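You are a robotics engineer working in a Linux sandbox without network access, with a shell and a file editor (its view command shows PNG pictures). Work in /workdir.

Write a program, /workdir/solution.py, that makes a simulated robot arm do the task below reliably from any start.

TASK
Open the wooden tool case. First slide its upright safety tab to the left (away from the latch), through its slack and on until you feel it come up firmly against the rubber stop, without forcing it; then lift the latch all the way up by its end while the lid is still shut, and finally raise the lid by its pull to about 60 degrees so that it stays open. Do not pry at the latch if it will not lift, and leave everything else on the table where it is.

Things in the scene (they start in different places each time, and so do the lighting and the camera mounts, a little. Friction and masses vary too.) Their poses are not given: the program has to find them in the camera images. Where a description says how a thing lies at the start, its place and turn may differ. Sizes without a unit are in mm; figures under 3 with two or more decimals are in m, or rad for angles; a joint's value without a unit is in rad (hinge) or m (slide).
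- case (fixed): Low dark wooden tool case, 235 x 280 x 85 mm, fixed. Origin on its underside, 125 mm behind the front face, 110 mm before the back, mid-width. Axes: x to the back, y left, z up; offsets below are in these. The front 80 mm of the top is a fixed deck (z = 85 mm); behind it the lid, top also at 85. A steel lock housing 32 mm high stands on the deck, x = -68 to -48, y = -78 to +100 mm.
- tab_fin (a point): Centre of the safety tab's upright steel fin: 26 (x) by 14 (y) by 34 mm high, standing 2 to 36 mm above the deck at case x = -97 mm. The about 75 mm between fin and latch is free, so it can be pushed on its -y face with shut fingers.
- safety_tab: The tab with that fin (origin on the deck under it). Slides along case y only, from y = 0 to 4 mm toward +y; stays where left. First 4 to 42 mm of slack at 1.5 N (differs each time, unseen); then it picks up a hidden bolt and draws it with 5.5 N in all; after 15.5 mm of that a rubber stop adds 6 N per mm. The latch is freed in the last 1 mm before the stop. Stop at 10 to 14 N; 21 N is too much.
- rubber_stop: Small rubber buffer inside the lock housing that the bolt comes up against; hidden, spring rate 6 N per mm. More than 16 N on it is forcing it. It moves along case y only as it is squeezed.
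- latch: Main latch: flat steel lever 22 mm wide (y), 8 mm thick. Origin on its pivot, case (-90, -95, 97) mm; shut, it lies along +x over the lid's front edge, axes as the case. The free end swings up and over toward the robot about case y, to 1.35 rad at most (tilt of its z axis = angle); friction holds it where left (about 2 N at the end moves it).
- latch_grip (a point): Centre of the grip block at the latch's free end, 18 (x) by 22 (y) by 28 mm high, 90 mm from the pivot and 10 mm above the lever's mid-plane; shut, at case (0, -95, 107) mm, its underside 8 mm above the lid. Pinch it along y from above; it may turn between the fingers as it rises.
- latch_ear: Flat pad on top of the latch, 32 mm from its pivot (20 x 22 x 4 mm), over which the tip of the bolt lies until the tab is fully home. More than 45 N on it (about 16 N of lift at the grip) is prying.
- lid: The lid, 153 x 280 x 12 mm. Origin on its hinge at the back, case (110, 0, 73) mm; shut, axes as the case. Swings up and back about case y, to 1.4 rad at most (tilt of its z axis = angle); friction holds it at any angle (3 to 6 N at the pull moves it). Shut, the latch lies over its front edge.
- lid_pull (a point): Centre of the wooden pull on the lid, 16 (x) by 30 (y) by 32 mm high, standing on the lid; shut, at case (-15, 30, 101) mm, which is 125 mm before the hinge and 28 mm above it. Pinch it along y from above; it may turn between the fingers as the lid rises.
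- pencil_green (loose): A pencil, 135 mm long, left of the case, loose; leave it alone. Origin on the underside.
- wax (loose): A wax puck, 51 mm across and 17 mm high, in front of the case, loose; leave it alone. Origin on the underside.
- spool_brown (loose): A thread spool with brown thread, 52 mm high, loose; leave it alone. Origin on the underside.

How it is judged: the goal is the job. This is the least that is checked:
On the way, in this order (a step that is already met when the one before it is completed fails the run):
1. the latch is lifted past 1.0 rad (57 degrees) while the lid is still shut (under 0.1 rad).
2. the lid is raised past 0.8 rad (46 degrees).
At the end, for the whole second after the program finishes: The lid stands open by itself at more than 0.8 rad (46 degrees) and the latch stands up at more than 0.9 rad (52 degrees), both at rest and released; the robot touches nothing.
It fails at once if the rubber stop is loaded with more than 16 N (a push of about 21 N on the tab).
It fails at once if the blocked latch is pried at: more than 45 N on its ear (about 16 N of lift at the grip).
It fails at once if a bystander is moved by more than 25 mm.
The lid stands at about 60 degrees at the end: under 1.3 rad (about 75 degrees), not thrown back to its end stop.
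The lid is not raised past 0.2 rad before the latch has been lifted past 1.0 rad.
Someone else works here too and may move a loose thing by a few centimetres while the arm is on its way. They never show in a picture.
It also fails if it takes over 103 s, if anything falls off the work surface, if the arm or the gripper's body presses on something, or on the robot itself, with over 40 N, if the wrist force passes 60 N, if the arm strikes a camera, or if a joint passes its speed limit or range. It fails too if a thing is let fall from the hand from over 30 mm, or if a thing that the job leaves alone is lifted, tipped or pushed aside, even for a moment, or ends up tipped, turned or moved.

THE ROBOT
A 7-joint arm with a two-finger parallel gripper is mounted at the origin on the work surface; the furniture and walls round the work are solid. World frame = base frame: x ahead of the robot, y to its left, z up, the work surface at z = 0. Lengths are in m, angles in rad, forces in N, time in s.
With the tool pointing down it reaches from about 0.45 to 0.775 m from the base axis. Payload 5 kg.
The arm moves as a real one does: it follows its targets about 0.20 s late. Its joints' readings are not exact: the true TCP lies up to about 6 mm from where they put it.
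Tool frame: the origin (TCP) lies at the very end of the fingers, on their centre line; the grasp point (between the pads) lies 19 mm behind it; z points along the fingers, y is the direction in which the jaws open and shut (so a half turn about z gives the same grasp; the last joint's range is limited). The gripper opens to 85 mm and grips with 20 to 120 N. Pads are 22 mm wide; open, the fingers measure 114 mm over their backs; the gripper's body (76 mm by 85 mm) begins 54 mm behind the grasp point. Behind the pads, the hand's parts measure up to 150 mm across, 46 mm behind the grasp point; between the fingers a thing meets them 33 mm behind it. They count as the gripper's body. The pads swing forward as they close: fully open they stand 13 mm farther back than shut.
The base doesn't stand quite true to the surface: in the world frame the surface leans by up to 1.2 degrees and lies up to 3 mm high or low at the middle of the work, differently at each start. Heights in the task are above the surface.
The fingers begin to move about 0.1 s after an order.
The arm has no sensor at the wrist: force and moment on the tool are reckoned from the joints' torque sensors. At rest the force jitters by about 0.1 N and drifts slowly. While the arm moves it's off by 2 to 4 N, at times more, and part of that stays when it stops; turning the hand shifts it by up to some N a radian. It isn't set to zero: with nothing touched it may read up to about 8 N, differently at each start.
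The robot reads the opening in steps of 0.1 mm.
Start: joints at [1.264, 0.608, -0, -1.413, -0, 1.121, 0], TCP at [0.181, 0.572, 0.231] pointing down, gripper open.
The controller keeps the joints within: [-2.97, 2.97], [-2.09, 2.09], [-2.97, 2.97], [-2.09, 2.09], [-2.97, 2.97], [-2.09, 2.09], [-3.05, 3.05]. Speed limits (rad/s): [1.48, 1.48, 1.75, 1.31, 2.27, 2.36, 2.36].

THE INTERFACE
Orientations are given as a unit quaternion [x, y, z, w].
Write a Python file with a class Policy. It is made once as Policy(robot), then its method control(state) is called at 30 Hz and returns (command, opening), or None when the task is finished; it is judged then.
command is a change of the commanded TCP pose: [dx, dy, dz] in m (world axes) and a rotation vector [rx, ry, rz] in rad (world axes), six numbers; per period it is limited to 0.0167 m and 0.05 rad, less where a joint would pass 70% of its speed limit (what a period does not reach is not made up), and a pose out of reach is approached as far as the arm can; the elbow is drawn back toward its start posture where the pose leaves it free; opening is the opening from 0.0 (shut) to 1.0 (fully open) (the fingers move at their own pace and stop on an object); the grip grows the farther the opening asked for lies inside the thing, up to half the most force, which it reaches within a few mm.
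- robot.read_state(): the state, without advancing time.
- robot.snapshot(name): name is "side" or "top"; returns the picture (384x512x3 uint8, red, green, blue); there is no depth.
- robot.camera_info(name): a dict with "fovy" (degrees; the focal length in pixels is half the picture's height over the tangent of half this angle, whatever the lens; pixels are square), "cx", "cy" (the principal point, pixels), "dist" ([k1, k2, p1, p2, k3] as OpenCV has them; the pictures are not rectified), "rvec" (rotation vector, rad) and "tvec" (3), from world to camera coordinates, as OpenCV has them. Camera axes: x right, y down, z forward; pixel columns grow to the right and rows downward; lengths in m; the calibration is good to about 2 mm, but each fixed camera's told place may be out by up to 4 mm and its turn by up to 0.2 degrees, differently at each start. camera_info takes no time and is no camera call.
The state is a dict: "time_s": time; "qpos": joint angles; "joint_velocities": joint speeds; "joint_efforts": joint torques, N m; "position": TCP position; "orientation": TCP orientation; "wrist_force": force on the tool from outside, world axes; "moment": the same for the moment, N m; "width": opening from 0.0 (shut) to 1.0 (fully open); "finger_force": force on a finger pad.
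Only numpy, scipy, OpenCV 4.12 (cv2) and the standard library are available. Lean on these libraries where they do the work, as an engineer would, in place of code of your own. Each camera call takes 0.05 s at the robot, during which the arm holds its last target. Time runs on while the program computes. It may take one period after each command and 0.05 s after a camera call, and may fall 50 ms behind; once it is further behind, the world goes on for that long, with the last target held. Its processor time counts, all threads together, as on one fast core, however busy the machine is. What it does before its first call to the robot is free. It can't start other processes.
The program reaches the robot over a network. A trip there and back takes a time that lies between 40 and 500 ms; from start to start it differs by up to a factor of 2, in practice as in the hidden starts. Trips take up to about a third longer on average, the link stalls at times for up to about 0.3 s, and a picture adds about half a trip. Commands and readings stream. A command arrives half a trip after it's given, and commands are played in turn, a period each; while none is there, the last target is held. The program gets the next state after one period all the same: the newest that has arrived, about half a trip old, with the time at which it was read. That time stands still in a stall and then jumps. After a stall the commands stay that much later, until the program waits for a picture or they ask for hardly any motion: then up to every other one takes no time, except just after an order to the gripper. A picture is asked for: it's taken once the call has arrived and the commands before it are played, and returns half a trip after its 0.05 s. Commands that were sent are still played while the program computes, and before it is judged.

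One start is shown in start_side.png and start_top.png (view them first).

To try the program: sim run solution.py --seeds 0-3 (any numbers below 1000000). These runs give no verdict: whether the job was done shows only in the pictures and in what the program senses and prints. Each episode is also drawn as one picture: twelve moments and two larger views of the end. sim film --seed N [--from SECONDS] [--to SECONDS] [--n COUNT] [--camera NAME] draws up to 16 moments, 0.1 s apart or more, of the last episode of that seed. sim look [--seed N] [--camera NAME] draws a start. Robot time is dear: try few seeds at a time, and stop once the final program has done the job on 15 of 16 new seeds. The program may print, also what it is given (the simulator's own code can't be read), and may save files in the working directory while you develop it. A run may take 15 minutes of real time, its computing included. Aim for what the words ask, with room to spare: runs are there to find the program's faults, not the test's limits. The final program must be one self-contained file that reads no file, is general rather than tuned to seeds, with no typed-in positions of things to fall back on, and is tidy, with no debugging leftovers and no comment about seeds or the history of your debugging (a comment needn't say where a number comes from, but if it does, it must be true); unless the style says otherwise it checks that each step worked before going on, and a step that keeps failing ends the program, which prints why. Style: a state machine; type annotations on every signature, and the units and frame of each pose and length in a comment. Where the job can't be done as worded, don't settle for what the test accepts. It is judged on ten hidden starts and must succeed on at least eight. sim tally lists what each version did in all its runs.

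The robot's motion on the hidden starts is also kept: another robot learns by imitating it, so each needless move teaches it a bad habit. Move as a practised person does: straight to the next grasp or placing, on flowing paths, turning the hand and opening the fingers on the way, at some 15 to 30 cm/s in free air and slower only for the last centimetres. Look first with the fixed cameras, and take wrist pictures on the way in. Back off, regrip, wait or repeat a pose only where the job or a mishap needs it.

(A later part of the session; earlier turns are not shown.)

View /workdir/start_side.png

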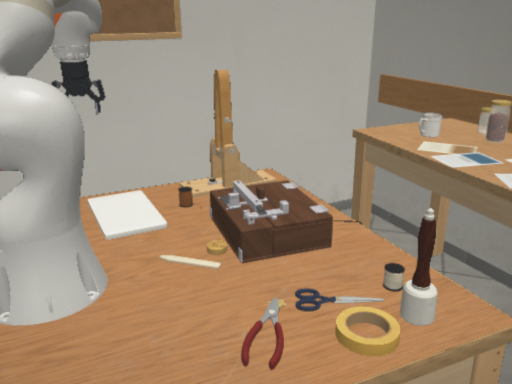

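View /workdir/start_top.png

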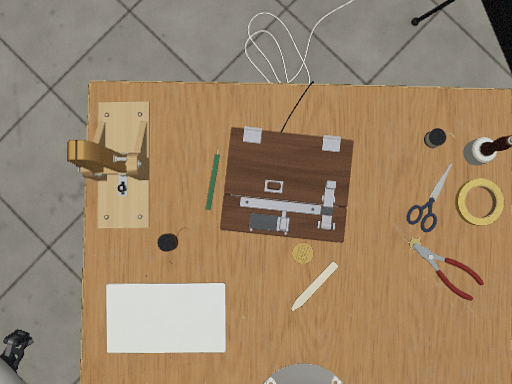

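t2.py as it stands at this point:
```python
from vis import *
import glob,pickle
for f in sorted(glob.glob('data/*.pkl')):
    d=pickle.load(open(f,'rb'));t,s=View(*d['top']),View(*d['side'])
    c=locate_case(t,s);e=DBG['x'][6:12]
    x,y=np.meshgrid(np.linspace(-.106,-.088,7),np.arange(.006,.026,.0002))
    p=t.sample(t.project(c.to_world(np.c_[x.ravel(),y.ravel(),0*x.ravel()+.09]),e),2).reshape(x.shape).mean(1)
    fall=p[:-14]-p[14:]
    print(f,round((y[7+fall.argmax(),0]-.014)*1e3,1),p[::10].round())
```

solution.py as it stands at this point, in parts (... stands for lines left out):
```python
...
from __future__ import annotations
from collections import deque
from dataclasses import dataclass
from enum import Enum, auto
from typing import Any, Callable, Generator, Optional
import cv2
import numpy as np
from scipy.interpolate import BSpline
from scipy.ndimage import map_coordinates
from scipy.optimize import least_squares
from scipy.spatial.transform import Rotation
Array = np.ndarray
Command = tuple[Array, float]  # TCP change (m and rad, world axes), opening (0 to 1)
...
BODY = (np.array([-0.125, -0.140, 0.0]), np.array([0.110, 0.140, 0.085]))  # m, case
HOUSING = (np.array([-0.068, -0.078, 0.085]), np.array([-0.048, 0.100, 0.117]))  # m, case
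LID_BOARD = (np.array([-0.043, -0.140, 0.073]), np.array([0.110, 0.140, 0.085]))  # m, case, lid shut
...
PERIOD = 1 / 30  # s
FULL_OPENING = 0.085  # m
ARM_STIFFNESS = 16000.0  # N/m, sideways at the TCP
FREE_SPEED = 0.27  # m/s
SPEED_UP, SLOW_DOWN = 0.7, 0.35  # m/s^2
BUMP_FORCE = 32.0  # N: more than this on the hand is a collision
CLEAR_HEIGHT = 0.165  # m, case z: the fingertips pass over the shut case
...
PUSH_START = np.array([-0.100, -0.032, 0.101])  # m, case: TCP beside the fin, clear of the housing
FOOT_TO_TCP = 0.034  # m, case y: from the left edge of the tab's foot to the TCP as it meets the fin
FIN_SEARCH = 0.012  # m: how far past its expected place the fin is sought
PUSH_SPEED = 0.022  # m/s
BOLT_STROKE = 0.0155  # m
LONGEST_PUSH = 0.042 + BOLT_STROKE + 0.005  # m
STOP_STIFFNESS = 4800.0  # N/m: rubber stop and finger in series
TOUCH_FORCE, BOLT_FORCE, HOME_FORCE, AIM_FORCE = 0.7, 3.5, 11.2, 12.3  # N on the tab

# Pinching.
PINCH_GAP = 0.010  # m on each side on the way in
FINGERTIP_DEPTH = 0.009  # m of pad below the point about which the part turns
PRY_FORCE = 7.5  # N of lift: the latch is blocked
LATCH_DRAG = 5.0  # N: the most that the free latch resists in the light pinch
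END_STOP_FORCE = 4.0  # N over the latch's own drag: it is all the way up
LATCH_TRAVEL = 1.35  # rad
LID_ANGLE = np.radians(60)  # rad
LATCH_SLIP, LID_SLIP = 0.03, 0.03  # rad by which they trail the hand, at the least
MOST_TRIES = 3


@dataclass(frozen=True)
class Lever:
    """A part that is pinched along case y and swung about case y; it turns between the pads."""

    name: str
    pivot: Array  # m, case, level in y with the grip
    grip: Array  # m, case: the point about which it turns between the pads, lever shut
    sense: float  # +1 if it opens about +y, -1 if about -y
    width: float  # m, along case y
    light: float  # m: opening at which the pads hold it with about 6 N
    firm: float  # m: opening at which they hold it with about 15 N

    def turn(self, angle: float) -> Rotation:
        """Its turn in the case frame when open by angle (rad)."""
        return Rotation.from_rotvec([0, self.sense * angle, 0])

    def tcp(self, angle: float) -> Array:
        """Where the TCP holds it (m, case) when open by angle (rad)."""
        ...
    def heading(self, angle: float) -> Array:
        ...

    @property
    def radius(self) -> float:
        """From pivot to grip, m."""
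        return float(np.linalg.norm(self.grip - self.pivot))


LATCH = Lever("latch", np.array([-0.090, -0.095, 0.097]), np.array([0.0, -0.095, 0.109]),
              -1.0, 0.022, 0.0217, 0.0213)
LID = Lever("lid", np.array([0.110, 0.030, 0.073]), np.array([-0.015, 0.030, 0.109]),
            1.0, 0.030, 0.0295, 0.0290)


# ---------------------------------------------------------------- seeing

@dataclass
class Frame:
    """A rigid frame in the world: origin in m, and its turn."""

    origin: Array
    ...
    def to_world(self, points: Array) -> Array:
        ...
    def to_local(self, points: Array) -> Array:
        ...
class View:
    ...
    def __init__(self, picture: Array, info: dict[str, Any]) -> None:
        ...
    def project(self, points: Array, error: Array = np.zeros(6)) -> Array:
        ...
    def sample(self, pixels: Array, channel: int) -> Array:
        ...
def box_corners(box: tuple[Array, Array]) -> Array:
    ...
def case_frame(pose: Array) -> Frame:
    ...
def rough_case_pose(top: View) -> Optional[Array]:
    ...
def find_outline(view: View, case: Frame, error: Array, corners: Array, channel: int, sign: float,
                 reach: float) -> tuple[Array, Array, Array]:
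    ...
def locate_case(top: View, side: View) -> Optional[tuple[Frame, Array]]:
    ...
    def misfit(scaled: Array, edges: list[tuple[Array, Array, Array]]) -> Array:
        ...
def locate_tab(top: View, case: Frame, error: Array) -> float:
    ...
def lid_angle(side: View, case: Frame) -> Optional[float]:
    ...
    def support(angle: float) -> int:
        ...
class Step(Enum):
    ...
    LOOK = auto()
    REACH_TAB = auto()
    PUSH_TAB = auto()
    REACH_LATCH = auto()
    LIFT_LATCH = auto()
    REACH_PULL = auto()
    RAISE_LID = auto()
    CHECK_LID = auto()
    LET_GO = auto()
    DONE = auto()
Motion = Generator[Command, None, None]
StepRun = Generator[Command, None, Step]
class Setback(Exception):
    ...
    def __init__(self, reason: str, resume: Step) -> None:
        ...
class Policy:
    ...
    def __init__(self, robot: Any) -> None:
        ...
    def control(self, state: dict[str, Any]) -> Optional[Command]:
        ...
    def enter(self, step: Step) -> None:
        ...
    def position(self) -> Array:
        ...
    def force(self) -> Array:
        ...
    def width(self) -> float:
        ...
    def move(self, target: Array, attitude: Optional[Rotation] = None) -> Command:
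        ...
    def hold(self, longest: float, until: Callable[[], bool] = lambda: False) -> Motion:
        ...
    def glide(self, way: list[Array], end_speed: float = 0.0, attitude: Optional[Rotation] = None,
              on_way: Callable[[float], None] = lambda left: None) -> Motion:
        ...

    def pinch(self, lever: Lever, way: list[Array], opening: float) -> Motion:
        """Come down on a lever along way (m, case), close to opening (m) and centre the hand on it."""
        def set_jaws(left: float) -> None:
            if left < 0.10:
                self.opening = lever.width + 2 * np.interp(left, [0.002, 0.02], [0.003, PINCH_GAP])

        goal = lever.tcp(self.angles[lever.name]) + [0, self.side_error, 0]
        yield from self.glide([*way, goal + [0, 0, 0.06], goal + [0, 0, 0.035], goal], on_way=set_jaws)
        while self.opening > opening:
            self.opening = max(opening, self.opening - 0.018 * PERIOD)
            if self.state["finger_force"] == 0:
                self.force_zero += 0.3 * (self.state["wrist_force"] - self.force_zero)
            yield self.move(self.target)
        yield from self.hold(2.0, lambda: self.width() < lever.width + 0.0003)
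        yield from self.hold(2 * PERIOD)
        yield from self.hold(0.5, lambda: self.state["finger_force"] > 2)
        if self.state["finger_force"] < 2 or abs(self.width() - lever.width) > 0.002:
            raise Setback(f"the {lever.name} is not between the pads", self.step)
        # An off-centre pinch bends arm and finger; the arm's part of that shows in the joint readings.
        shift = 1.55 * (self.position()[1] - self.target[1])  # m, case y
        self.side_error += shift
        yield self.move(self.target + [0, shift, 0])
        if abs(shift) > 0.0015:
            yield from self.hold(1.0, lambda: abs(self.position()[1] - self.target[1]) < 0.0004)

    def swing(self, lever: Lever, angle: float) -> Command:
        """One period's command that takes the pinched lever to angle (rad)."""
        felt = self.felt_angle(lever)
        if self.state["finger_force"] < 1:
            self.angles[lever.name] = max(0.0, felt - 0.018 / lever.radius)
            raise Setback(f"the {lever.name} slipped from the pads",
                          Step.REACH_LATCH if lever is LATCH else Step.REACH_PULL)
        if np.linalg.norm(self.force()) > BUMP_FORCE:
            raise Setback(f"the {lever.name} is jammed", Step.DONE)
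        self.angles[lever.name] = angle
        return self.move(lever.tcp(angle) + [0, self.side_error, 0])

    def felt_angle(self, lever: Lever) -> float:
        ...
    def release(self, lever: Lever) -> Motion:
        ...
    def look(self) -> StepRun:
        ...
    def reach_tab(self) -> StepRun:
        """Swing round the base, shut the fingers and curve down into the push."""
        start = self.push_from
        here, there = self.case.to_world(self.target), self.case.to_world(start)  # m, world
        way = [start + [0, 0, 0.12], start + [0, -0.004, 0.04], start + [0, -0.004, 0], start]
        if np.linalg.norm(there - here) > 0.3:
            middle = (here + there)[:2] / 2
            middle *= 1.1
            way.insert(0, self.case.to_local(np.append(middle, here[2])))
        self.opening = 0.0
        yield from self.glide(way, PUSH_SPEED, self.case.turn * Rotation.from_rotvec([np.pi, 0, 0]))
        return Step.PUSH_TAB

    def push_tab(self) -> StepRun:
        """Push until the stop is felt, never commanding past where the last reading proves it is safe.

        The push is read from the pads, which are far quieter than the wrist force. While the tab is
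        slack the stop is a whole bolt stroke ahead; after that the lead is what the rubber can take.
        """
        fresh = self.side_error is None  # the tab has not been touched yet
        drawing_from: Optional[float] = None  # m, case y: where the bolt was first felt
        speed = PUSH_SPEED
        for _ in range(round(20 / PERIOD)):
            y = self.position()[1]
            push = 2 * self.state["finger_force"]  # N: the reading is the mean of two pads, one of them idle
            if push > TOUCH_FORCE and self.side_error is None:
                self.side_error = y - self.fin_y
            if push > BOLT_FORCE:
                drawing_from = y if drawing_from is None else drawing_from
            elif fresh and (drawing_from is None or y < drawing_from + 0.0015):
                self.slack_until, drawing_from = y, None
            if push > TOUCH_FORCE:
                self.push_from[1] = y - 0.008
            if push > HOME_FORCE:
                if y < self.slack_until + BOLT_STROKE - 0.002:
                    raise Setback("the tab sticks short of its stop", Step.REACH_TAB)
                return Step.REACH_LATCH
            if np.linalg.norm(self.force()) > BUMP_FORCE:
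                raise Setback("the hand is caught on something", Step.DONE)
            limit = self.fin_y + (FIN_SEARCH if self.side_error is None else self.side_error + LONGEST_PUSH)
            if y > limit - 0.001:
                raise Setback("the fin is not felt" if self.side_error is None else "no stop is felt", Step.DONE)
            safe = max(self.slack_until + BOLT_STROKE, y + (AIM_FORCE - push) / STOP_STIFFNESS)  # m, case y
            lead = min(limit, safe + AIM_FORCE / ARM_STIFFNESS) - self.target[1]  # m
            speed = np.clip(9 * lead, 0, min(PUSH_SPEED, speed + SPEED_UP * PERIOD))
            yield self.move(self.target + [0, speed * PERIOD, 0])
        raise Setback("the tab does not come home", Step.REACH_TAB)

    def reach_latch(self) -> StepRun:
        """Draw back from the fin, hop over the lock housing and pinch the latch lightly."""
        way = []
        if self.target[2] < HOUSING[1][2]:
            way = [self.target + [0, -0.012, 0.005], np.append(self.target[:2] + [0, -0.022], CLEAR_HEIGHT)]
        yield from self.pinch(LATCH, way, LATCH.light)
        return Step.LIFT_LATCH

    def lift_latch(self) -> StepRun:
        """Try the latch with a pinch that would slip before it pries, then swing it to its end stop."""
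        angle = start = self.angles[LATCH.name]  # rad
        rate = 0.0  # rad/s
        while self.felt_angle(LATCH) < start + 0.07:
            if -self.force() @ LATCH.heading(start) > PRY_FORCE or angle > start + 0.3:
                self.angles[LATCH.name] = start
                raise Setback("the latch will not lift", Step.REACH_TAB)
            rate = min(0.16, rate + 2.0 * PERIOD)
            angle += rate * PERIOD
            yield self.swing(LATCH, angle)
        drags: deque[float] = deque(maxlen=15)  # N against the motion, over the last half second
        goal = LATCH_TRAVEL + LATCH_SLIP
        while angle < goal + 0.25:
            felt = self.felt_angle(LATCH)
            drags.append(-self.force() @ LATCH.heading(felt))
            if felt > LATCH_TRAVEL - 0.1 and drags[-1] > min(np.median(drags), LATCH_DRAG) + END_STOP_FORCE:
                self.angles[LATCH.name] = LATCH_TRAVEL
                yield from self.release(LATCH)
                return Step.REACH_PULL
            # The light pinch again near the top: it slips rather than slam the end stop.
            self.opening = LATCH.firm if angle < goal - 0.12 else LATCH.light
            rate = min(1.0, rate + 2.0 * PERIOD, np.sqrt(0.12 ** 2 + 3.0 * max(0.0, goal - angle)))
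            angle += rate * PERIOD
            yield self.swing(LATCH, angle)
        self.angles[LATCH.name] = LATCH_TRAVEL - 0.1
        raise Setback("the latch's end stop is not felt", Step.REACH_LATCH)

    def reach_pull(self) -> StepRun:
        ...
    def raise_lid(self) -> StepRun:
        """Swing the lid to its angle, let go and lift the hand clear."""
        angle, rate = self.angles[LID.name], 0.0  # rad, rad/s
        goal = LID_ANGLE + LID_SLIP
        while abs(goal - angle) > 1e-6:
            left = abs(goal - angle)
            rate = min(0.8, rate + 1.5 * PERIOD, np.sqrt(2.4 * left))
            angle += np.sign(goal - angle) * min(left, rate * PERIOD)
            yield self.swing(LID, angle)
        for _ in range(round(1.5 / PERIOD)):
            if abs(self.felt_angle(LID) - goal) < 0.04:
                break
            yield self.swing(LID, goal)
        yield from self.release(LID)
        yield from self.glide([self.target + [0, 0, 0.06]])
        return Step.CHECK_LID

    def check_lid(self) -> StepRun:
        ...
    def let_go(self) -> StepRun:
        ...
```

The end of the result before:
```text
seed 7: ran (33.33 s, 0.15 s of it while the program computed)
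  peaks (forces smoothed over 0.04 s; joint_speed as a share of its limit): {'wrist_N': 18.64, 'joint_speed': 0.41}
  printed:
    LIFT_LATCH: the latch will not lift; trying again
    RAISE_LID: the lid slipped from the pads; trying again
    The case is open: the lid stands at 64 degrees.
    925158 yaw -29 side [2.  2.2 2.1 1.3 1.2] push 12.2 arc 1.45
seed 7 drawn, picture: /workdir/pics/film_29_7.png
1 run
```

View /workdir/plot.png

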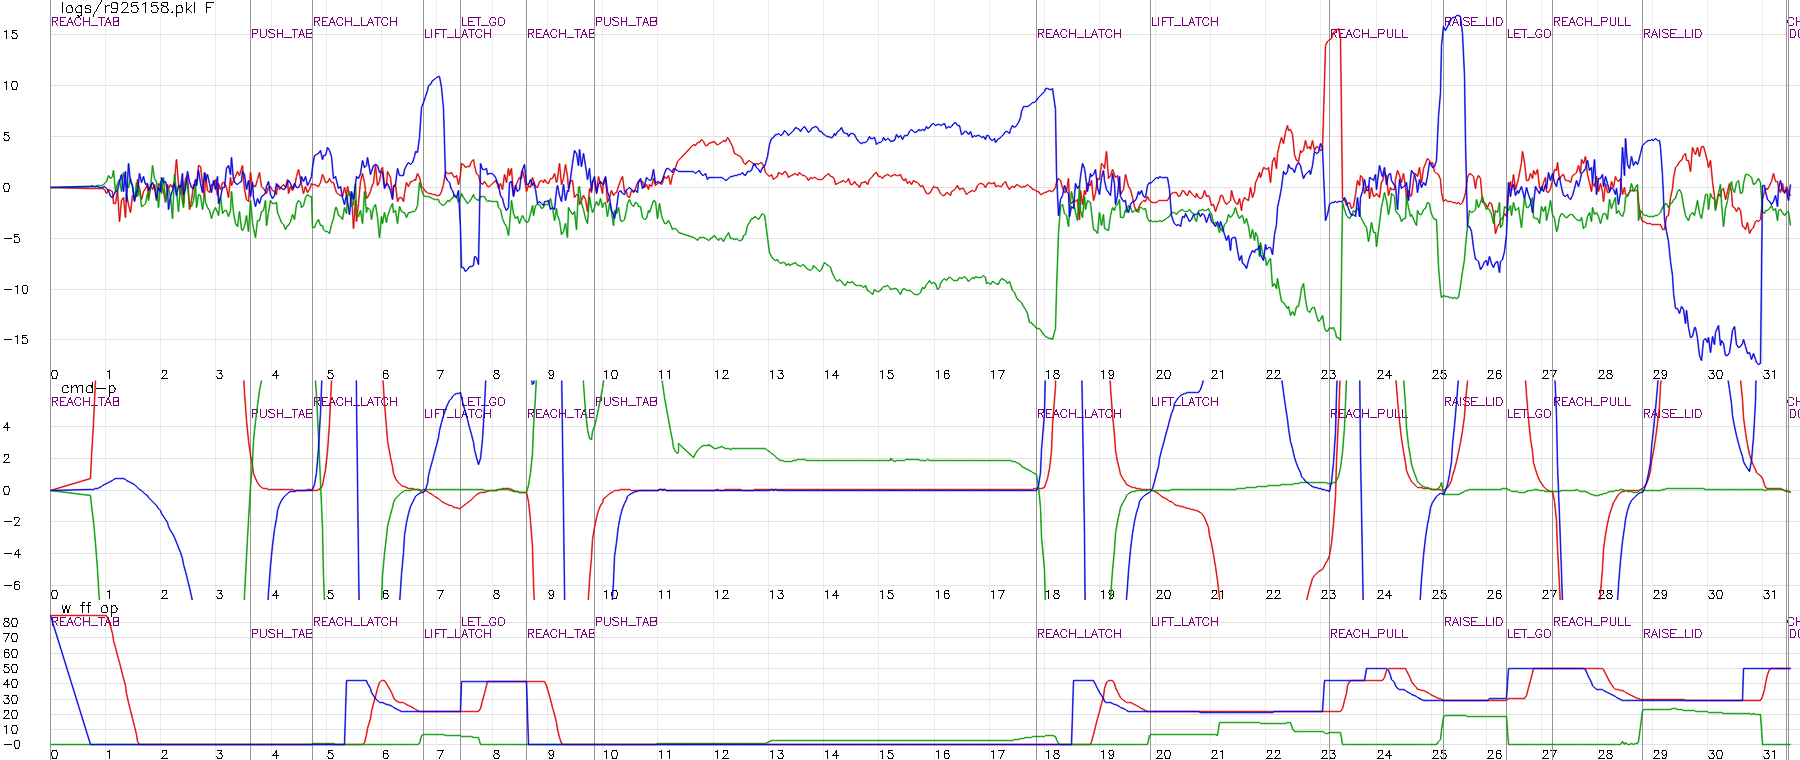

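```bash
cd /workdir; python3 - <<'E'
s=open('solution.py').read()
def rep(a,b):
    global s
    assert s.count(a)==1,a
    s=s.replace(a,b)
rep('''    light: float  # m: opening at which the pads hold it with about 6 N
    firm: float  # m: opening at which they hold it with about 15 N
''','')
a=s.index('LATCH = Lever(');b=s.index('# ---------------------------------------------------------------- seeing')
s=s[:a]+'''LATCH = Lever("latch", np.array([-0.090, -0.095, 0.097]), np.array([0.0, -0.095, 0.109]), -1.0, 0.022)
LID = Lever("lid", np.array([0.110, 0.030, 0.073]), np.array([-0.015, 0.030, 0.109]), 1.0, 0.030)


'''+s[b:]
s=s.replace("LATCH.light","LATCH_LIGHT").replace("LATCH.firm","LATCH_FIRM").replace("LID.firm","LID_FIRM")
rep("FINGERTIP_DEPTH = 0.009","LATCH_LIGHT, LATCH_FIRM, LID_FIRM = 0.0217, 0.0213, 0.0290  # m of opening: about 6, 14 and 19 N of grip\nFINGERTIP_DEPTH = 0.009")
rep("# Pinching.","# Pinching and swinging.")
rep("MOST_TRIES = 3","\nMOST_TRIES = 3  # of any one step")
rep('''            middle = (here + there)[:2] / 2
            middle *= 1.1
''','''            middle = 1.1 * (here + there)[:2] / 2  # m, world: bowed outward, to stay within reach
''')
rep("        start = self.push_from\n","        start = self.push_from  # m, case\n")
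rep("start + [0, -0.004, 0], start]\n","start + [0, -0.004, 0], start]  # m, case\n")
rep("        goal = lever.tcp(self.angles[lever.name]) + [0, self.side_error, 0]\n","        goal = lever.tcp(self.angles[lever.name]) + [0, self.side_error, 0]  # m, case\n")
rep("        felt = self.felt_angle(lever)\n        if self.state[\"finger_force\"] < 1:\n            self.angles[lever.name] = max(0.0, felt - 0.018 / lever.radius)\n",
"        if self.state[\"finger_force\"] < 1:\n            slid = 0.018  # m along the pads before it leaves them\n            self.angles[lever.name] = max(0.0, self.felt_angle(lever) - slid / lever.radius)\n")
s=s.replace("        way = []\n","        way: list[Array] = []  # m, case\n")
rep("        goal = LATCH_TRAVEL + LATCH_SLIP\n","        goal = LATCH_TRAVEL + LATCH_SLIP  # rad: from here on it feels for the end stop\n")
rep("        goal = LID_ANGLE + LID_SLIP\n","        goal = LID_ANGLE + LID_SLIP  # rad\n")
rep("            y = self.position()[1]\n","            y = self.position()[1]  # m, case\n")
rep("            limit = self.fin_y + (FIN_SEARCH if self.side_error is None else self.side_error + LONGEST_PUSH)\n","            reach = FIN_SEARCH if self.side_error is None else self.side_error + LONGEST_PUSH  # m\n            limit = self.fin_y + reach  # m, case y\n")
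a=s.index('        way: list[Array] = []  # m, case\n        if self.opening > 0:')
s=s[:a]+'''        back = self.target.copy()  # m, case
        if self.opening > 0:
            self.opening = min(FULL_OPENING, self.opening + 2 * PINCH_GAP)
            yield from self.hold(1.0, lambda: self.state["finger_force"] < 0.2)
        else:
            back[1] -= 0.01
        clear = np.append(back[:2], max(back[2] + 0.05, CLEAR_HEIGHT))  # m, case
        yield from self.glide([back, clear])
        yield from self.hold(1.5, lambda: np.linalg.norm(self.position() - clear) < 0.01)
        return self.resume
'''
open('solution.py','w').write(s)
E
cat solution.py; awk 'length>120' solution.py
cat > t4.py <<'E'
from solution import *
import glob,pickle
rng=np.random.default_rng(0);bad=0;worst=0
for f in sorted(glob.glob('data/*.pkl')):
    d=pickle.load(open(f,'rb'));c0,_=locate_case(View(*d['top']),View(*d['side']))
    for g,gam in((.55,1),(1.3,1),(1,.75),(.8,1.3)):
        k=g*rng.uniform(.92,1.08,3);V=[View(np.clip(255*(d[n][0]/255)**gam*k+rng.normal(0,3,d[n][0].shape),0,255),d[n][1]) for n in('top','side')]
        r=locate_case(*V)
        if r is None: bad+=1;print('miss',f,g,gam)
        else: worst=max(worst,np.abs(r[0].to_world(LATCH.grip)-c0.to_world(LATCH.grip)).max())
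print(bad,worst)
E
OMP_NUM_THREADS=1 python3 t4.py
```

```text
"""Open the tool case: push the safety tab home, lift the latch, raise the lid.

Units are m, rad, N and s unless a comment says otherwise. The world frame is the robot's base frame.
The case frame has its origin on the case's underside, x to the back, y to the left and z up. The hand
points down throughout, with its jaws along case y, and all motion is planned in the case frame.
"""
from __future__ import annotations

from collections import deque
from dataclasses import dataclass
from enum import Enum, auto
from typing import Any, Callable, Generator, Optional

import cv2
import numpy as np
from scipy.interpolate import BSpline
from scipy.ndimage import map_coordinates
from scipy.optimize import least_squares
from scipy.spatial.transform import Rotation

Array = np.ndarray
Command = tuple[Array, float]  # TCP change (m and rad, world axes), opening (0 to 1)

# The case. Boxes are given by their lowest and highest corner.
BODY = (np.array([-0.125, -0.140, 0.0]), np.array([0.110, 0.140, 0.085]))  # m, case
HOUSING = (np.array([-0.068, -0.078, 0.085]), np.array([-0.048, 0.100, 0.117]))  # m, case
LID_BOARD = (np.array([-0.043, -0.140, 0.073]), np.array([0.110, 0.140, 0.085]))  # m, case, lid shut

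# The robot.
PERIOD = 1 / 30  # s
FULL_OPENING = 0.085  # m
ARM_STIFFNESS = 16000.0  # N/m, sideways at the TCP
FREE_SPEED = 0.27  # m/s
SPEED_UP, SLOW_DOWN = 0.7, 0.35  # m/s^2
BUMP_FORCE = 32.0  # N: more than this on the hand is a collision
CLEAR_HEIGHT = 0.165  # m, case z: the fingertips pass over the shut case

# Pushing the tab.
PUSH_START = np.array([-0.100, -0.032, 0.101])  # m, case: TCP beside the fin, clear of the housing
FOOT_TO_TCP = 0.034  # m, case y: from the left edge of the tab's foot to the TCP as it meets the fin
FIN_SEARCH = 0.012  # m: how far past its expected place the fin is sought
PUSH_SPEED = 0.022  # m/s
BOLT_STROKE = 0.0155  # m
LONGEST_PUSH = 0.042 + BOLT_STROKE + 0.005  # m
STOP_STIFFNESS = 4800.0  # N/m: rubber stop and finger in series
TOUCH_FORCE, BOLT_FORCE, HOME_FORCE, AIM_FORCE = 0.7, 3.5, 11.2, 12.3  # N on the tab

# Pinching and swinging.
PINCH_GAP = 0.010  # m on each side on the way in
LATCH_LIGHT, LATCH_FIRM, LID_FIRM = 0.0217, 0.0213, 0.0290  # m of opening: about 6, 14 and 19 N of grip
FINGERTIP_DEPTH = 0.009  # m of pad below the point about which the part turns
PRY_FORCE = 7.5  # N of lift: the latch is blocked
LATCH_DRAG = 5.0  # N: the most that the free latch resists in the light pinch
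END_STOP_FORCE = 4.0  # N over the latch's own drag: it is all the way up
LATCH_TRAVEL = 1.35  # rad
LID_ANGLE = np.radians(60)  # rad
LATCH_SLIP, LID_SLIP = 0.03, 0.03  # rad by which they trail the hand, at the least

MOST_TRIES = 3  # of any one step


@dataclass(frozen=True)
class Lever:
    """A part that is pinched along case y and swung about case y; it turns between the pads."""

    name: str
    pivot: Array  # m, case, level in y with the grip
    grip: Array  # m, case: the point about which it turns between the pads, lever shut
    sense: float  # +1 if it opens about +y, -1 if about -y
    width: float  # m, along case y

    def turn(self, angle: float) -> Rotation:
        """Its turn in the case frame when open by angle (rad)."""
        return Rotation.from_rotvec([0, self.sense * angle, 0])

    def tcp(self, angle: float) -> Array:
        """Where the TCP holds it (m, case) when open by angle (rad)."""
        return self.pivot + self.turn(angle).apply(self.grip - self.pivot) - [0, 0, FINGERTIP_DEPTH]

    def heading(self, angle: float) -> Array:
        """The unit direction (case) in which the grip travels as it opens."""
        along = np.cross([0, self.sense, 0], self.turn(angle).apply(self.grip - self.pivot))
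        return along / np.linalg.norm(along)

    @property
    def radius(self) -> float:
        """From pivot to grip, m."""
        return float(np.linalg.norm(self.grip - self.pivot))


LATCH = Lever("latch", np.array([-0.090, -0.095, 0.097]), np.array([0.0, -0.095, 0.109]), -1.0, 0.022)
LID = Lever("lid", np.array([0.110, 0.030, 0.073]), np.array([-0.015, 0.030, 0.109]), 1.0, 0.030)


# ---------------------------------------------------------------- seeing

@dataclass
class Frame:
    """A rigid frame in the world: origin in m, and its turn."""

    origin: Array
    turn: Rotation

    def to_world(self, points: Array) -> Array:
        """Points in this frame (m) to the world frame (m)."""
        return self.turn.apply(points) + self.origin

    def to_local(self, points: Array) -> Array:
        """Points in the world frame (m) to this frame (m)."""
        return self.turn.apply(points - self.origin, inverse=True)


class View:
    """One picture of a fixed camera, with its calibration."""

    def __init__(self, picture: Array, info: dict[str, Any]) -> None:
        self.rgb = picture.astype(np.float32)
        focal = 0.5 * picture.shape[0] / np.tan(np.radians(info["fovy"]) / 2)  # px
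        self.matrix = np.array([[focal, 0, info["cx"]], [0, focal, info["cy"]], [0, 0, 1]])
        self.dist = np.asarray(info["dist"], float)
        self.turn = Rotation.from_rotvec(info["rvec"])  # world to camera
        self.shift = np.asarray(info["tvec"], float)  # m, camera frame

    def project(self, points: Array, error: Array = np.zeros(6)) -> Array:
        """World points (m) to pixels; error is the mount's shift (m) and turn (rad), camera frame."""
        local = self.turn.apply(points) + self.shift
        return cv2.projectPoints(local, error[3:], error[:3], self.matrix, self.dist)[0][:, 0]

    def sample(self, pixels: Array, channel: int) -> Array:
        """One colour channel, interpolated at pixels (..., 2)."""
        return map_coordinates(self.rgb[..., channel], [pixels[..., 1], pixels[..., 0]],
                               order=1, mode="nearest")


def box_corners(box: tuple[Array, Array]) -> Array:
    """The eight corners of a box (m, the box's frame); the odd ones are its top."""
    return np.array(np.meshgrid(*zip(*box), indexing="ij")).reshape(3, -1).T


def case_frame(pose: Array) -> Frame:
    """The frame for x, y, z (m, world) and yaw, pitch, roll (rad)."""
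    return Frame(pose[:3], Rotation.from_euler("ZYX", pose[3:6]))


def rough_case_pose(top: View) -> Optional[Array]:
    """The case as the dark rectangle of its size in a plan view: x, y, z (m, world), yaw, pitch, roll (rad)."""
    cell, corner = 0.004, np.array([0.2, -0.5])  # m; m, world: the plan covers all the arm can reach
    rows, columns = np.mgrid[:250, :190]
    plan = np.dstack([corner[0] + cell * columns, corner[1] + cell * rows, np.full(rows.shape, BODY[1][2])])
    pixels = top.project(plan.reshape(-1, 3)).reshape(*rows.shape, 2)
    red, blue = top.sample(pixels, 0), top.sample(pixels, 2)
    size = (BODY[1] - BODY[0])[:2]  # m
    housing = np.linspace([-0.058, -0.07, 0.117], [-0.058, 0.09, 0.117], 12)  # m, case: its centre line
    table = np.median(red[red > 1.4 * blue])
    best, best_score = None, -np.inf
    for share in (0.6, 0.7, 0.8, 0.9):
        dark = ((red < share * table) & (red > 1.15 * blue)).astype(np.uint8)
        dark = cv2.morphologyEx(dark, cv2.MORPH_CLOSE, np.ones((3, 3)))
        dark = cv2.morphologyEx(dark, cv2.MORPH_OPEN, np.ones((3, 3)))
        for contour in cv2.findContours(dark, cv2.RETR_EXTERNAL, cv2.CHAIN_APPROX_SIMPLE)[0]:
            middle, sides, angle = cv2.minAreaRect(contour)
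            for quarter in range(4):
                misfit = np.abs(cell * np.roll(sides, quarter) - size).max()  # m
                if misfit > 0.02:
                    continue
                pose = np.array([*(corner + cell * np.array(middle)), 0, np.radians(angle + 90 * quarter), 0, 0])
                pose[:2] = case_frame(pose).to_world(-(BODY[0] + BODY[1]) / 2)[:2]
                steel = top.sample(top.project(case_frame(pose).to_world(housing)), 2).mean() / table
                if steel > 0.6 and steel - 10 * misfit > best_score:
                    best, best_score = pose, steel - 10 * misfit
    return best


def find_outline(view: View, case: Frame, error: Array, corners: Array, channel: int, sign: float,
                 reach: float) -> tuple[Array, Array, Array]:
    """Edges within reach (px) of the outline of corners (m, case), brighter outside if sign is +1.

    Returns points on the outline (m, case), the edge pixels found for them and the outward normals.
    """
    projected = view.project(case.to_world(corners), error)
    hull = cv2.convexHull(projected.astype(np.float32), returnPoints=False)[:, 0]
    points, normals = [], []
    for a, b in zip(hull, np.roll(hull, -1)):
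        along = projected[b] - projected[a]
        length = np.linalg.norm(along)  # px
        if length > 7:
            shares = np.linspace(3 / length, 1 - 3 / length, int(length / 3))
            points.append(corners[a] + shares[:, None] * (corners[b] - corners[a]))
            normals.append(np.tile([along[1] / length, -along[0] / length], (len(shares), 1)))
    points, normals = np.vstack(points), np.vstack(normals)
    pixels = view.project(case.to_world(points), error)
    offsets = np.arange(-reach, reach + 0.01, 0.1)  # px
    rays = pixels[:, None] + offsets[:, None] * normals[:, None]
    rise = sign * (view.sample(rays + 0.7 * normals[:, None], channel)
                   - view.sample(rays - 0.7 * normals[:, None], channel))
    peak = rise.argmax(axis=1)
    good = (rise.max(axis=1) > 12) & (peak > 0) & (peak < len(offsets) - 1)
    return points[good], rays[np.arange(len(peak)), peak][good], normals[good]


def locate_case(top: View, side: View) -> Optional[tuple[Frame, Array]]:
    """The case's frame, fitted to its outlines in both pictures, and the top camera's mount error."""
    rough = rough_case_pose(top)
    if rough is None:
        return None
    # Unknowns: the case's pose, each camera's mount error (m, rad), each outline's apparent swell (px).
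    mount = [0.002] * 3 + [0.0015] * 3
    spread = np.array([0.05, 0.05, 0.0025, 0.2, 0.009, 0.009] + mount + mount + [0.4] * 3)
    prior = np.concatenate([rough, np.zeros(15)])
    outlines = [(top, slice(6, 12), box_corners(BODY), 0, 1.0),
                (top, slice(6, 12), box_corners(HOUSING), 2, -1.0),
                (side, slice(12, 18), box_corners(BODY), 0, 1.0)]

    def misfit(scaled: Array, edges: list[tuple[Array, Array, Array]]) -> Array:
        guess = prior + spread * scaled
        case = case_frame(guess)
        gaps = []  # px
        for (view, part, *_), (points, pixels, normals), swell in zip(outlines, edges, guess[18:]):
            gaps.append(((view.project(case.to_world(points), guess[part]) - pixels) * normals).sum(axis=1) + swell)
        return np.concatenate([np.arctan(np.concatenate(gaps) / 0.6), scaled])

    scaled = np.zeros(len(prior))
    for reach in (5.0, 2.5, 2.0):
        guess = prior + spread * scaled
        edges = [find_outline(view, case_frame(guess), guess[part], corners, channel, sign, reach)
                 for view, part, corners, channel, sign in outlines]
        if min(len(points) for points, _, _ in edges) < 15:
            return None
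        fit = least_squares(misfit, scaled, args=(edges,), max_nfev=5, ftol=1e-3)
        scaled = fit.x
    if np.median(np.abs(fit.fun[:-len(prior)])) > 0.7:
        return None
    guess = prior + spread * scaled
    return case_frame(guess), guess[6:12]


def locate_tab(top: View, case: Frame, error: Array) -> float:
    """The left edge of the tab's bright foot on its dark track (m, case y)."""
    x, y = np.meshgrid(np.linspace(-0.106, -0.088, 7), np.arange(0.009, 0.022, 0.0002))  # m, case
    points = np.column_stack([x.ravel(), y.ravel(), np.full(x.size, 0.090)])
    profile = top.sample(top.project(case.to_world(points), error), 2).reshape(x.shape).mean(axis=1)
    return float(y[7 + np.argmax(profile[:-14] - profile[14:]), 0])


def lid_angle(side: View, case: Frame) -> Optional[float]:
    """The lid's angle (rad): the one whose outline has the most dark-to-bright edges along it."""
    def support(angle: float) -> int:
        corners = LID.pivot + LID.turn(angle).apply(box_corners(LID_BOARD) - LID.pivot)
        points, _, _ = find_outline(side, case, np.zeros(6), corners, 0, 1.0, 1.5)
        return int((points[:, 2] > HOUSING[1][2]).sum())

    angles = np.arange(0.3, 1.41, 0.015)
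    counts = np.array([support(angle) for angle in angles])
    if counts.max() < 12:
        return None
    return float(angles[counts >= 0.9 * counts.max()].mean())


# ---------------------------------------------------------------- acting

class Step(Enum):
    """The states of the job."""

    LOOK = auto()
    REACH_TAB = auto()
    PUSH_TAB = auto()
    REACH_LATCH = auto()
    LIFT_LATCH = auto()
    REACH_PULL = auto()
    RAISE_LID = auto()
    CHECK_LID = auto()
    LET_GO = auto()
    DONE = auto()


Motion = Generator[Command, None, None]
StepRun = Generator[Command, None, Step]


class Setback(Exception):
    """A step did not work; the job may be taken up again at the step named."""

    def __init__(self, reason: str, resume: Step) -> None:
        super().__init__(reason)
        self.resume = resume


class Policy:
    """A state machine: each step yields one command a period and returns the step that follows."""

    def __init__(self, robot: Any) -> None:
        self.robot = robot
        self.steps: dict[Step, Callable[[], StepRun]] = {
            Step.LOOK: self.look, Step.REACH_TAB: self.reach_tab, Step.PUSH_TAB: self.push_tab,
            Step.REACH_LATCH: self.reach_latch, Step.LIFT_LATCH: self.lift_latch,
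            Step.REACH_PULL: self.reach_pull, Step.RAISE_LID: self.raise_lid,
            Step.CHECK_LID: self.check_lid, Step.LET_GO: self.let_go}
        self.step = Step.LOOK
        self.running = self.look()
        self.resume = Step.DONE  # where to go on after LET_GO
        self.failures = dict.fromkeys(Step, 0)
        self.state: dict[str, Any] = {}
        self.case = Frame(np.zeros(3), Rotation.identity())  # set by look
        self.target = np.zeros(3)  # m, case: the commanded TCP
        self.attitude = Rotation.identity()  # world: the commanded hand
        self.opening = FULL_OPENING  # m, commanded
        self.force_zero = np.zeros(3)  # N, world: the force read with nothing touched
        self.fin_y = 0.0  # m, case: where the pictures say the TCP meets the fin
        self.push_from = PUSH_START.copy()  # m, case: follows the tab
        self.slack_until = PUSH_START[1]  # m, case y: the last TCP reading with the bolt not yet drawn
        self.side_error: Optional[float] = None  # m, case y: where things are felt, less where they are seen
        self.angles = {LATCH.name: 0.0, LID.name: 0.0}  # rad: how far each is taken to be open

    def control(self, state: dict[str, Any]) -> Optional[Command]:
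        self.state = state
        while self.step is not Step.DONE:
            try:
                return next(self.running)
            except StopIteration as finished:
                self.enter(finished.value)
            except Setback as setback:
                self.failures[self.step] += 1
                give_up = self.failures[self.step] >= MOST_TRIES or setback.resume is Step.DONE
                print(f"{self.step.name}: {setback}; {'giving up' if give_up else 'trying again'}")
                self.resume = Step.DONE if give_up else setback.resume
                self.enter(self.resume if self.step in (Step.LOOK, Step.CHECK_LID) else Step.LET_GO)
        return None

    def enter(self, step: Step) -> None:
        self.step = step
        if step is not Step.DONE:
            self.running = self.steps[step]()

    # Readings. They are some tenths of a second behind the commands.

    def position(self) -> Array:
        """The TCP (m, case)."""
        return self.case.to_local(self.state["position"])

    def force(self) -> Array:
        """The force on the hand (N, case axes); good to a few N."""
        return self.case.turn.apply(self.state["wrist_force"] - self.force_zero, inverse=True)

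    def width(self) -> float:
        """The gap between the pads (m)."""
        return self.state["width"] * FULL_OPENING

    # Motions.

    def move(self, target: Array, attitude: Optional[Rotation] = None) -> Command:
        """One period's command toward a TCP target (m, case) and hand attitude (world)."""
        attitude = self.attitude if attitude is None else attitude
        change = np.concatenate([self.case.turn.apply(target - self.target),
                                 (attitude * self.attitude.inv()).as_rotvec()])
        self.target, self.attitude = np.array(target), attitude
        return change, self.opening / FULL_OPENING

    def hold(self, longest: float, until: Callable[[], bool] = lambda: False) -> Motion:
        """Keep the target for longest (s), or until the readings say so."""
        for _ in range(round(longest / PERIOD)):
            if until():
                return
            yield self.move(self.target)

    def glide(self, way: list[Array], end_speed: float = 0.0, attitude: Optional[Rotation] = None,
              on_way: Callable[[float], None] = lambda left: None) -> Motion:
        """Follow a spline shaped by way (m, case) to its last point; on_way is told the length left (m)."""
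        points = np.vstack([self.target, *way])
        degree = min(3, len(way))
        knots = np.pad(np.linspace(0, 1, len(points) - degree + 1), degree, mode="edge")
        path = BSpline(knots, points, degree)(np.linspace(0, 1, 200))
        lengths = np.append(0, np.cumsum(np.linalg.norm(np.diff(path, axis=0), axis=1)))  # m
        start = self.attitude
        turn = np.zeros(3) if attitude is None else (attitude * start.inv()).as_rotvec()  # rad, world
        done = speed = 0.0  # m, m/s
        while done < lengths[-1]:
            left = lengths[-1] - done
            speed = min(FREE_SPEED, speed + SPEED_UP * PERIOD, np.sqrt(end_speed ** 2 + 2 * SLOW_DOWN * left))
            done = min(lengths[-1], done + speed * PERIOD)
            on_way(lengths[-1] - done)
            under_way = self.step is not Step.LET_GO and np.linalg.norm(self.position() - path[0]) > 0.02
            if under_way and np.linalg.norm(self.force()) > BUMP_FORCE:
                raise Setback("the hand ran into something", Step.DONE)
            share = 0.5 - 0.5 * np.cos(np.pi * min(1.0, done / (0.85 * lengths[-1])))
            yield self.move(np.array([np.interp(done, lengths, axis) for axis in path.T]),
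                            Rotation.from_rotvec(share * turn) * start)

    def pinch(self, lever: Lever, way: list[Array], opening: float) -> Motion:
        """Come down on a lever along way (m, case), close to opening (m) and centre the hand on it."""
        def set_jaws(left: float) -> None:
            if left < 0.10:
                self.opening = lever.width + 2 * np.interp(left, [0.002, 0.02], [0.003, PINCH_GAP])

        goal = lever.tcp(self.angles[lever.name]) + [0, self.side_error, 0]  # m, case
        yield from self.glide([*way, goal + [0, 0, 0.06], goal + [0, 0, 0.035], goal], on_way=set_jaws)
        while self.opening > opening:
            self.opening = max(opening, self.opening - 0.018 * PERIOD)
            if self.state["finger_force"] == 0:
                self.force_zero += 0.3 * (self.state["wrist_force"] - self.force_zero)
            yield self.move(self.target)
        yield from self.hold(2.0, lambda: self.width() < lever.width + 0.0003)
        yield from self.hold(2 * PERIOD)
        yield from self.hold(0.5, lambda: self.state["finger_force"] > 2)
        if self.state["finger_force"] < 2 or abs(self.width() - lever.width) > 0.002:
            raise Setback(f"the {lever.name} is not between the pads", self.step)
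        # An off-centre pinch bends arm and finger; the arm's part of that shows in the joint readings.
        shift = 1.55 * (self.position()[1] - self.target[1])  # m, case y
        self.side_error += shift
        yield self.move(self.target + [0, shift, 0])
        if abs(shift) > 0.0015:
            yield from self.hold(1.0, lambda: abs(self.position()[1] - self.target[1]) < 0.0004)

    def swing(self, lever: Lever, angle: float) -> Command:
        """One period's command that takes the pinched lever to angle (rad)."""
        if self.state["finger_force"] < 1:
            slid = 0.018  # m along the pads before it leaves them
            self.angles[lever.name] = max(0.0, self.felt_angle(lever) - slid / lever.radius)
            raise Setback(f"the {lever.name} slipped from the pads",
                          Step.REACH_LATCH if lever is LATCH else Step.REACH_PULL)
        if np.linalg.norm(self.force()) > BUMP_FORCE:
            raise Setback(f"the {lever.name} is jammed", Step.DONE)
        self.angles[lever.name] = angle
        return self.move(lever.tcp(angle) + [0, self.side_error, 0])

    def felt_angle(self, lever: Lever) -> float:
        """How far along the lever's arc the readings put the hand (rad)."""
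        centre = lever.tcp(0.0) - (lever.grip - lever.pivot)  # m, case
        shut, now = lever.grip - lever.pivot, self.position() - centre
        return float(lever.sense * np.arctan2(np.cross(shut, now)[1], shut @ now))

    def release(self, lever: Lever) -> Motion:
        """Open the fingers, and give them the moment they need to start."""
        self.opening = lever.width + 2 * PINCH_GAP
        yield from self.hold(4 * PERIOD)

    # Steps.

    def look(self) -> StepRun:
        top, side = (View(self.robot.snapshot(name), self.robot.camera_info(name)) for name in ("top", "side"))
        found = locate_case(top, side)
        if found is None:
            raise Setback("the case is not found in the pictures", Step.LOOK)
        self.case, top_error = found
        self.fin_y = locate_tab(top, self.case, top_error) - FOOT_TO_TCP
        self.target = self.position()
        self.attitude = Rotation.from_quat(self.state["orientation"])
        self.force_zero = np.array(self.state["wrist_force"])
        yield self.move(self.target)
        return Step.REACH_TAB

    def reach_tab(self) -> StepRun:
        """Swing round the base, shut the fingers and curve down into the push."""
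        start = self.push_from  # m, case
        here, there = self.case.to_world(self.target), self.case.to_world(start)  # m, world
        way = [start + [0, 0, 0.12], start + [0, -0.004, 0.04], start + [0, -0.004, 0], start]  # m, case
        if np.linalg.norm(there - here) > 0.3:
            middle = 1.1 * (here + there)[:2] / 2  # m, world: bowed outward, to stay within reach
            way.insert(0, self.case.to_local(np.append(middle, here[2])))
        self.opening = 0.0
        yield from self.glide(way, PUSH_SPEED, self.case.turn * Rotation.from_rotvec([np.pi, 0, 0]))
        return Step.PUSH_TAB

    def push_tab(self) -> StepRun:
        """Push until the stop is felt, never commanding past where the last reading proves it is safe.

        The push is read from the pads, which are far quieter than the wrist force. While the tab is
        slack the stop is a whole bolt stroke ahead; after that the lead is what the rubber can take.
        """
        fresh = self.side_error is None  # the tab has not been touched yet
        drawing_from: Optional[float] = None  # m, case y: where the bolt was first felt
        speed = PUSH_SPEED
        for _ in range(round(20 / PERIOD)):
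            y = self.position()[1]  # m, case
            push = 2 * self.state["finger_force"]  # N: the reading is the mean of two pads, one of them idle
            if push > TOUCH_FORCE and self.side_error is None:
                self.side_error = y - self.fin_y
            if push > BOLT_FORCE:
                drawing_from = y if drawing_from is None else drawing_from
            elif fresh and (drawing_from is None or y < drawing_from + 0.0015):
                self.slack_until, drawing_from = y, None
            if push > TOUCH_FORCE:
                self.push_from[1] = y - 0.008
            if push > HOME_FORCE:
                if y < self.slack_until + BOLT_STROKE - 0.002:
                    raise Setback("the tab sticks short of its stop", Step.REACH_TAB)
                return Step.REACH_LATCH
            if np.linalg.norm(self.force()) > BUMP_FORCE:
                raise Setback("the hand is caught on something", Step.DONE)
            reach = FIN_SEARCH if self.side_error is None else self.side_error + LONGEST_PUSH  # m
            limit = self.fin_y + reach  # m, case y
            if y > limit - 0.001:
                raise Setback("the fin is not felt" if self.side_error is None else "no stop is felt", Step.DONE)
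            safe = max(self.slack_until + BOLT_STROKE, y + (AIM_FORCE - push) / STOP_STIFFNESS)  # m, case y
            lead = min(limit, safe + AIM_FORCE / ARM_STIFFNESS) - self.target[1]  # m
            speed = np.clip(9 * lead, 0, min(PUSH_SPEED, speed + SPEED_UP * PERIOD))
            yield self.move(self.target + [0, speed * PERIOD, 0])
        raise Setback("the tab does not come home", Step.REACH_TAB)

    def reach_latch(self) -> StepRun:
        """Draw back from the fin, hop over the lock housing and pinch the latch lightly."""
        way: list[Array] = []  # m, case
        if self.target[2] < HOUSING[1][2]:
            way = [self.target + [0, -0.012, 0.005], np.append(self.target[:2] + [0, -0.022], CLEAR_HEIGHT)]
        yield from self.pinch(LATCH, way, LATCH_LIGHT)
        return Step.LIFT_LATCH

    def lift_latch(self) -> StepRun:
        """Try the latch with a pinch that would slip before it pries, then swing it to its end stop."""
        angle = start = self.angles[LATCH.name]  # rad
        rate = 0.0  # rad/s
        while self.felt_angle(LATCH) < start + 0.07:
            if -self.force() @ LATCH.heading(start) > PRY_FORCE or angle > start + 0.3:
                self.angles[LATCH.name] = start
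                raise Setback("the latch will not lift", Step.REACH_TAB)
            rate = min(0.16, rate + 2.0 * PERIOD)
            angle += rate * PERIOD
            yield self.swing(LATCH, angle)
        drags: deque[float] = deque(maxlen=15)  # N against the motion, over the last half second
        goal = LATCH_TRAVEL + LATCH_SLIP  # rad: from here on it feels for the end stop
        while angle < goal + 0.25:
            felt = self.felt_angle(LATCH)
            drags.append(-self.force() @ LATCH.heading(felt))
            if felt > LATCH_TRAVEL - 0.1 and drags[-1] > min(np.median(drags), LATCH_DRAG) + END_STOP_FORCE:
                self.angles[LATCH.name] = LATCH_TRAVEL
                yield from self.release(LATCH)
                return Step.REACH_PULL
            # The light pinch again near the top: it slips rather than slam the end stop.
            self.opening = LATCH_FIRM if angle < goal - 0.12 else LATCH_LIGHT
            rate = min(1.0, rate + 2.0 * PERIOD, np.sqrt(0.12 ** 2 + 3.0 * max(0.0, goal - angle)))
            angle += rate * PERIOD
            yield self.swing(LATCH, angle)
        self.angles[LATCH.name] = LATCH_TRAVEL - 0.1
        raise Setback("the latch's end stop is not felt", Step.REACH_LATCH)

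    def reach_pull(self) -> StepRun:
        """Leave the raised latch upward and to the back, and pinch the lid's pull."""
        way: list[Array] = []  # m, case
        if self.target[1] < LATCH.grip[1] + 0.03:
            way = [self.target + [0.018, 0, 0.025], self.target + [0.035, 0.015, 0.04]]
        yield from self.pinch(LID, way, LID_FIRM)
        return Step.RAISE_LID

    def raise_lid(self) -> StepRun:
        """Swing the lid to its angle, let go and lift the hand clear."""
        angle, rate = self.angles[LID.name], 0.0  # rad, rad/s
        goal = LID_ANGLE + LID_SLIP  # rad
        while abs(goal - angle) > 1e-6:
            left = abs(goal - angle)
            rate = min(0.8, rate + 1.5 * PERIOD, np.sqrt(2.4 * left))
            angle += np.sign(goal - angle) * min(left, rate * PERIOD)
            yield self.swing(LID, angle)
        for _ in range(round(1.5 / PERIOD)):
            if abs(self.felt_angle(LID) - goal) < 0.04:
                break
            yield self.swing(LID, goal)
        yield from self.release(LID)
        yield from self.glide([self.target + [0, 0, 0.06]])
        return Step.CHECK_LID

    def check_lid(self) -> StepRun:
        """See that the lid stands by itself at about its angle."""
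        yield self.move(self.target)
        angle = lid_angle(View(self.robot.snapshot("side"), self.robot.camera_info("side")), self.case)
        if angle is None:
            raise Setback("the lid is not seen standing open", Step.CHECK_LID)
        self.angles[LID.name] = angle
        if abs(angle - LID_ANGLE) > 0.17:
            raise Setback(f"the lid stands at {np.degrees(angle):.0f} degrees", Step.REACH_PULL)
        print(f"The case is open: the lid stands at {np.degrees(angle):.0f} degrees.")
        return Step.DONE

    def let_go(self) -> StepRun:
        """After a setback: take the load off whatever is touched and lift the hand clear."""
        back = self.target.copy()  # m, case
        if self.opening > 0:
            self.opening = min(FULL_OPENING, self.opening + 2 * PINCH_GAP)
            yield from self.hold(1.0, lambda: self.state["finger_force"] < 0.2)
        else:
            back[1] -= 0.01
        clear = np.append(back[:2], max(back[2] + 0.05, CLEAR_HEIGHT))  # m, case
        yield from self.glide([back, clear])
        yield from self.hold(1.5, lambda: np.linalg.norm(self.position() - clear) < 0.01)
        return self.resume
0 0.00036795267368328055
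```

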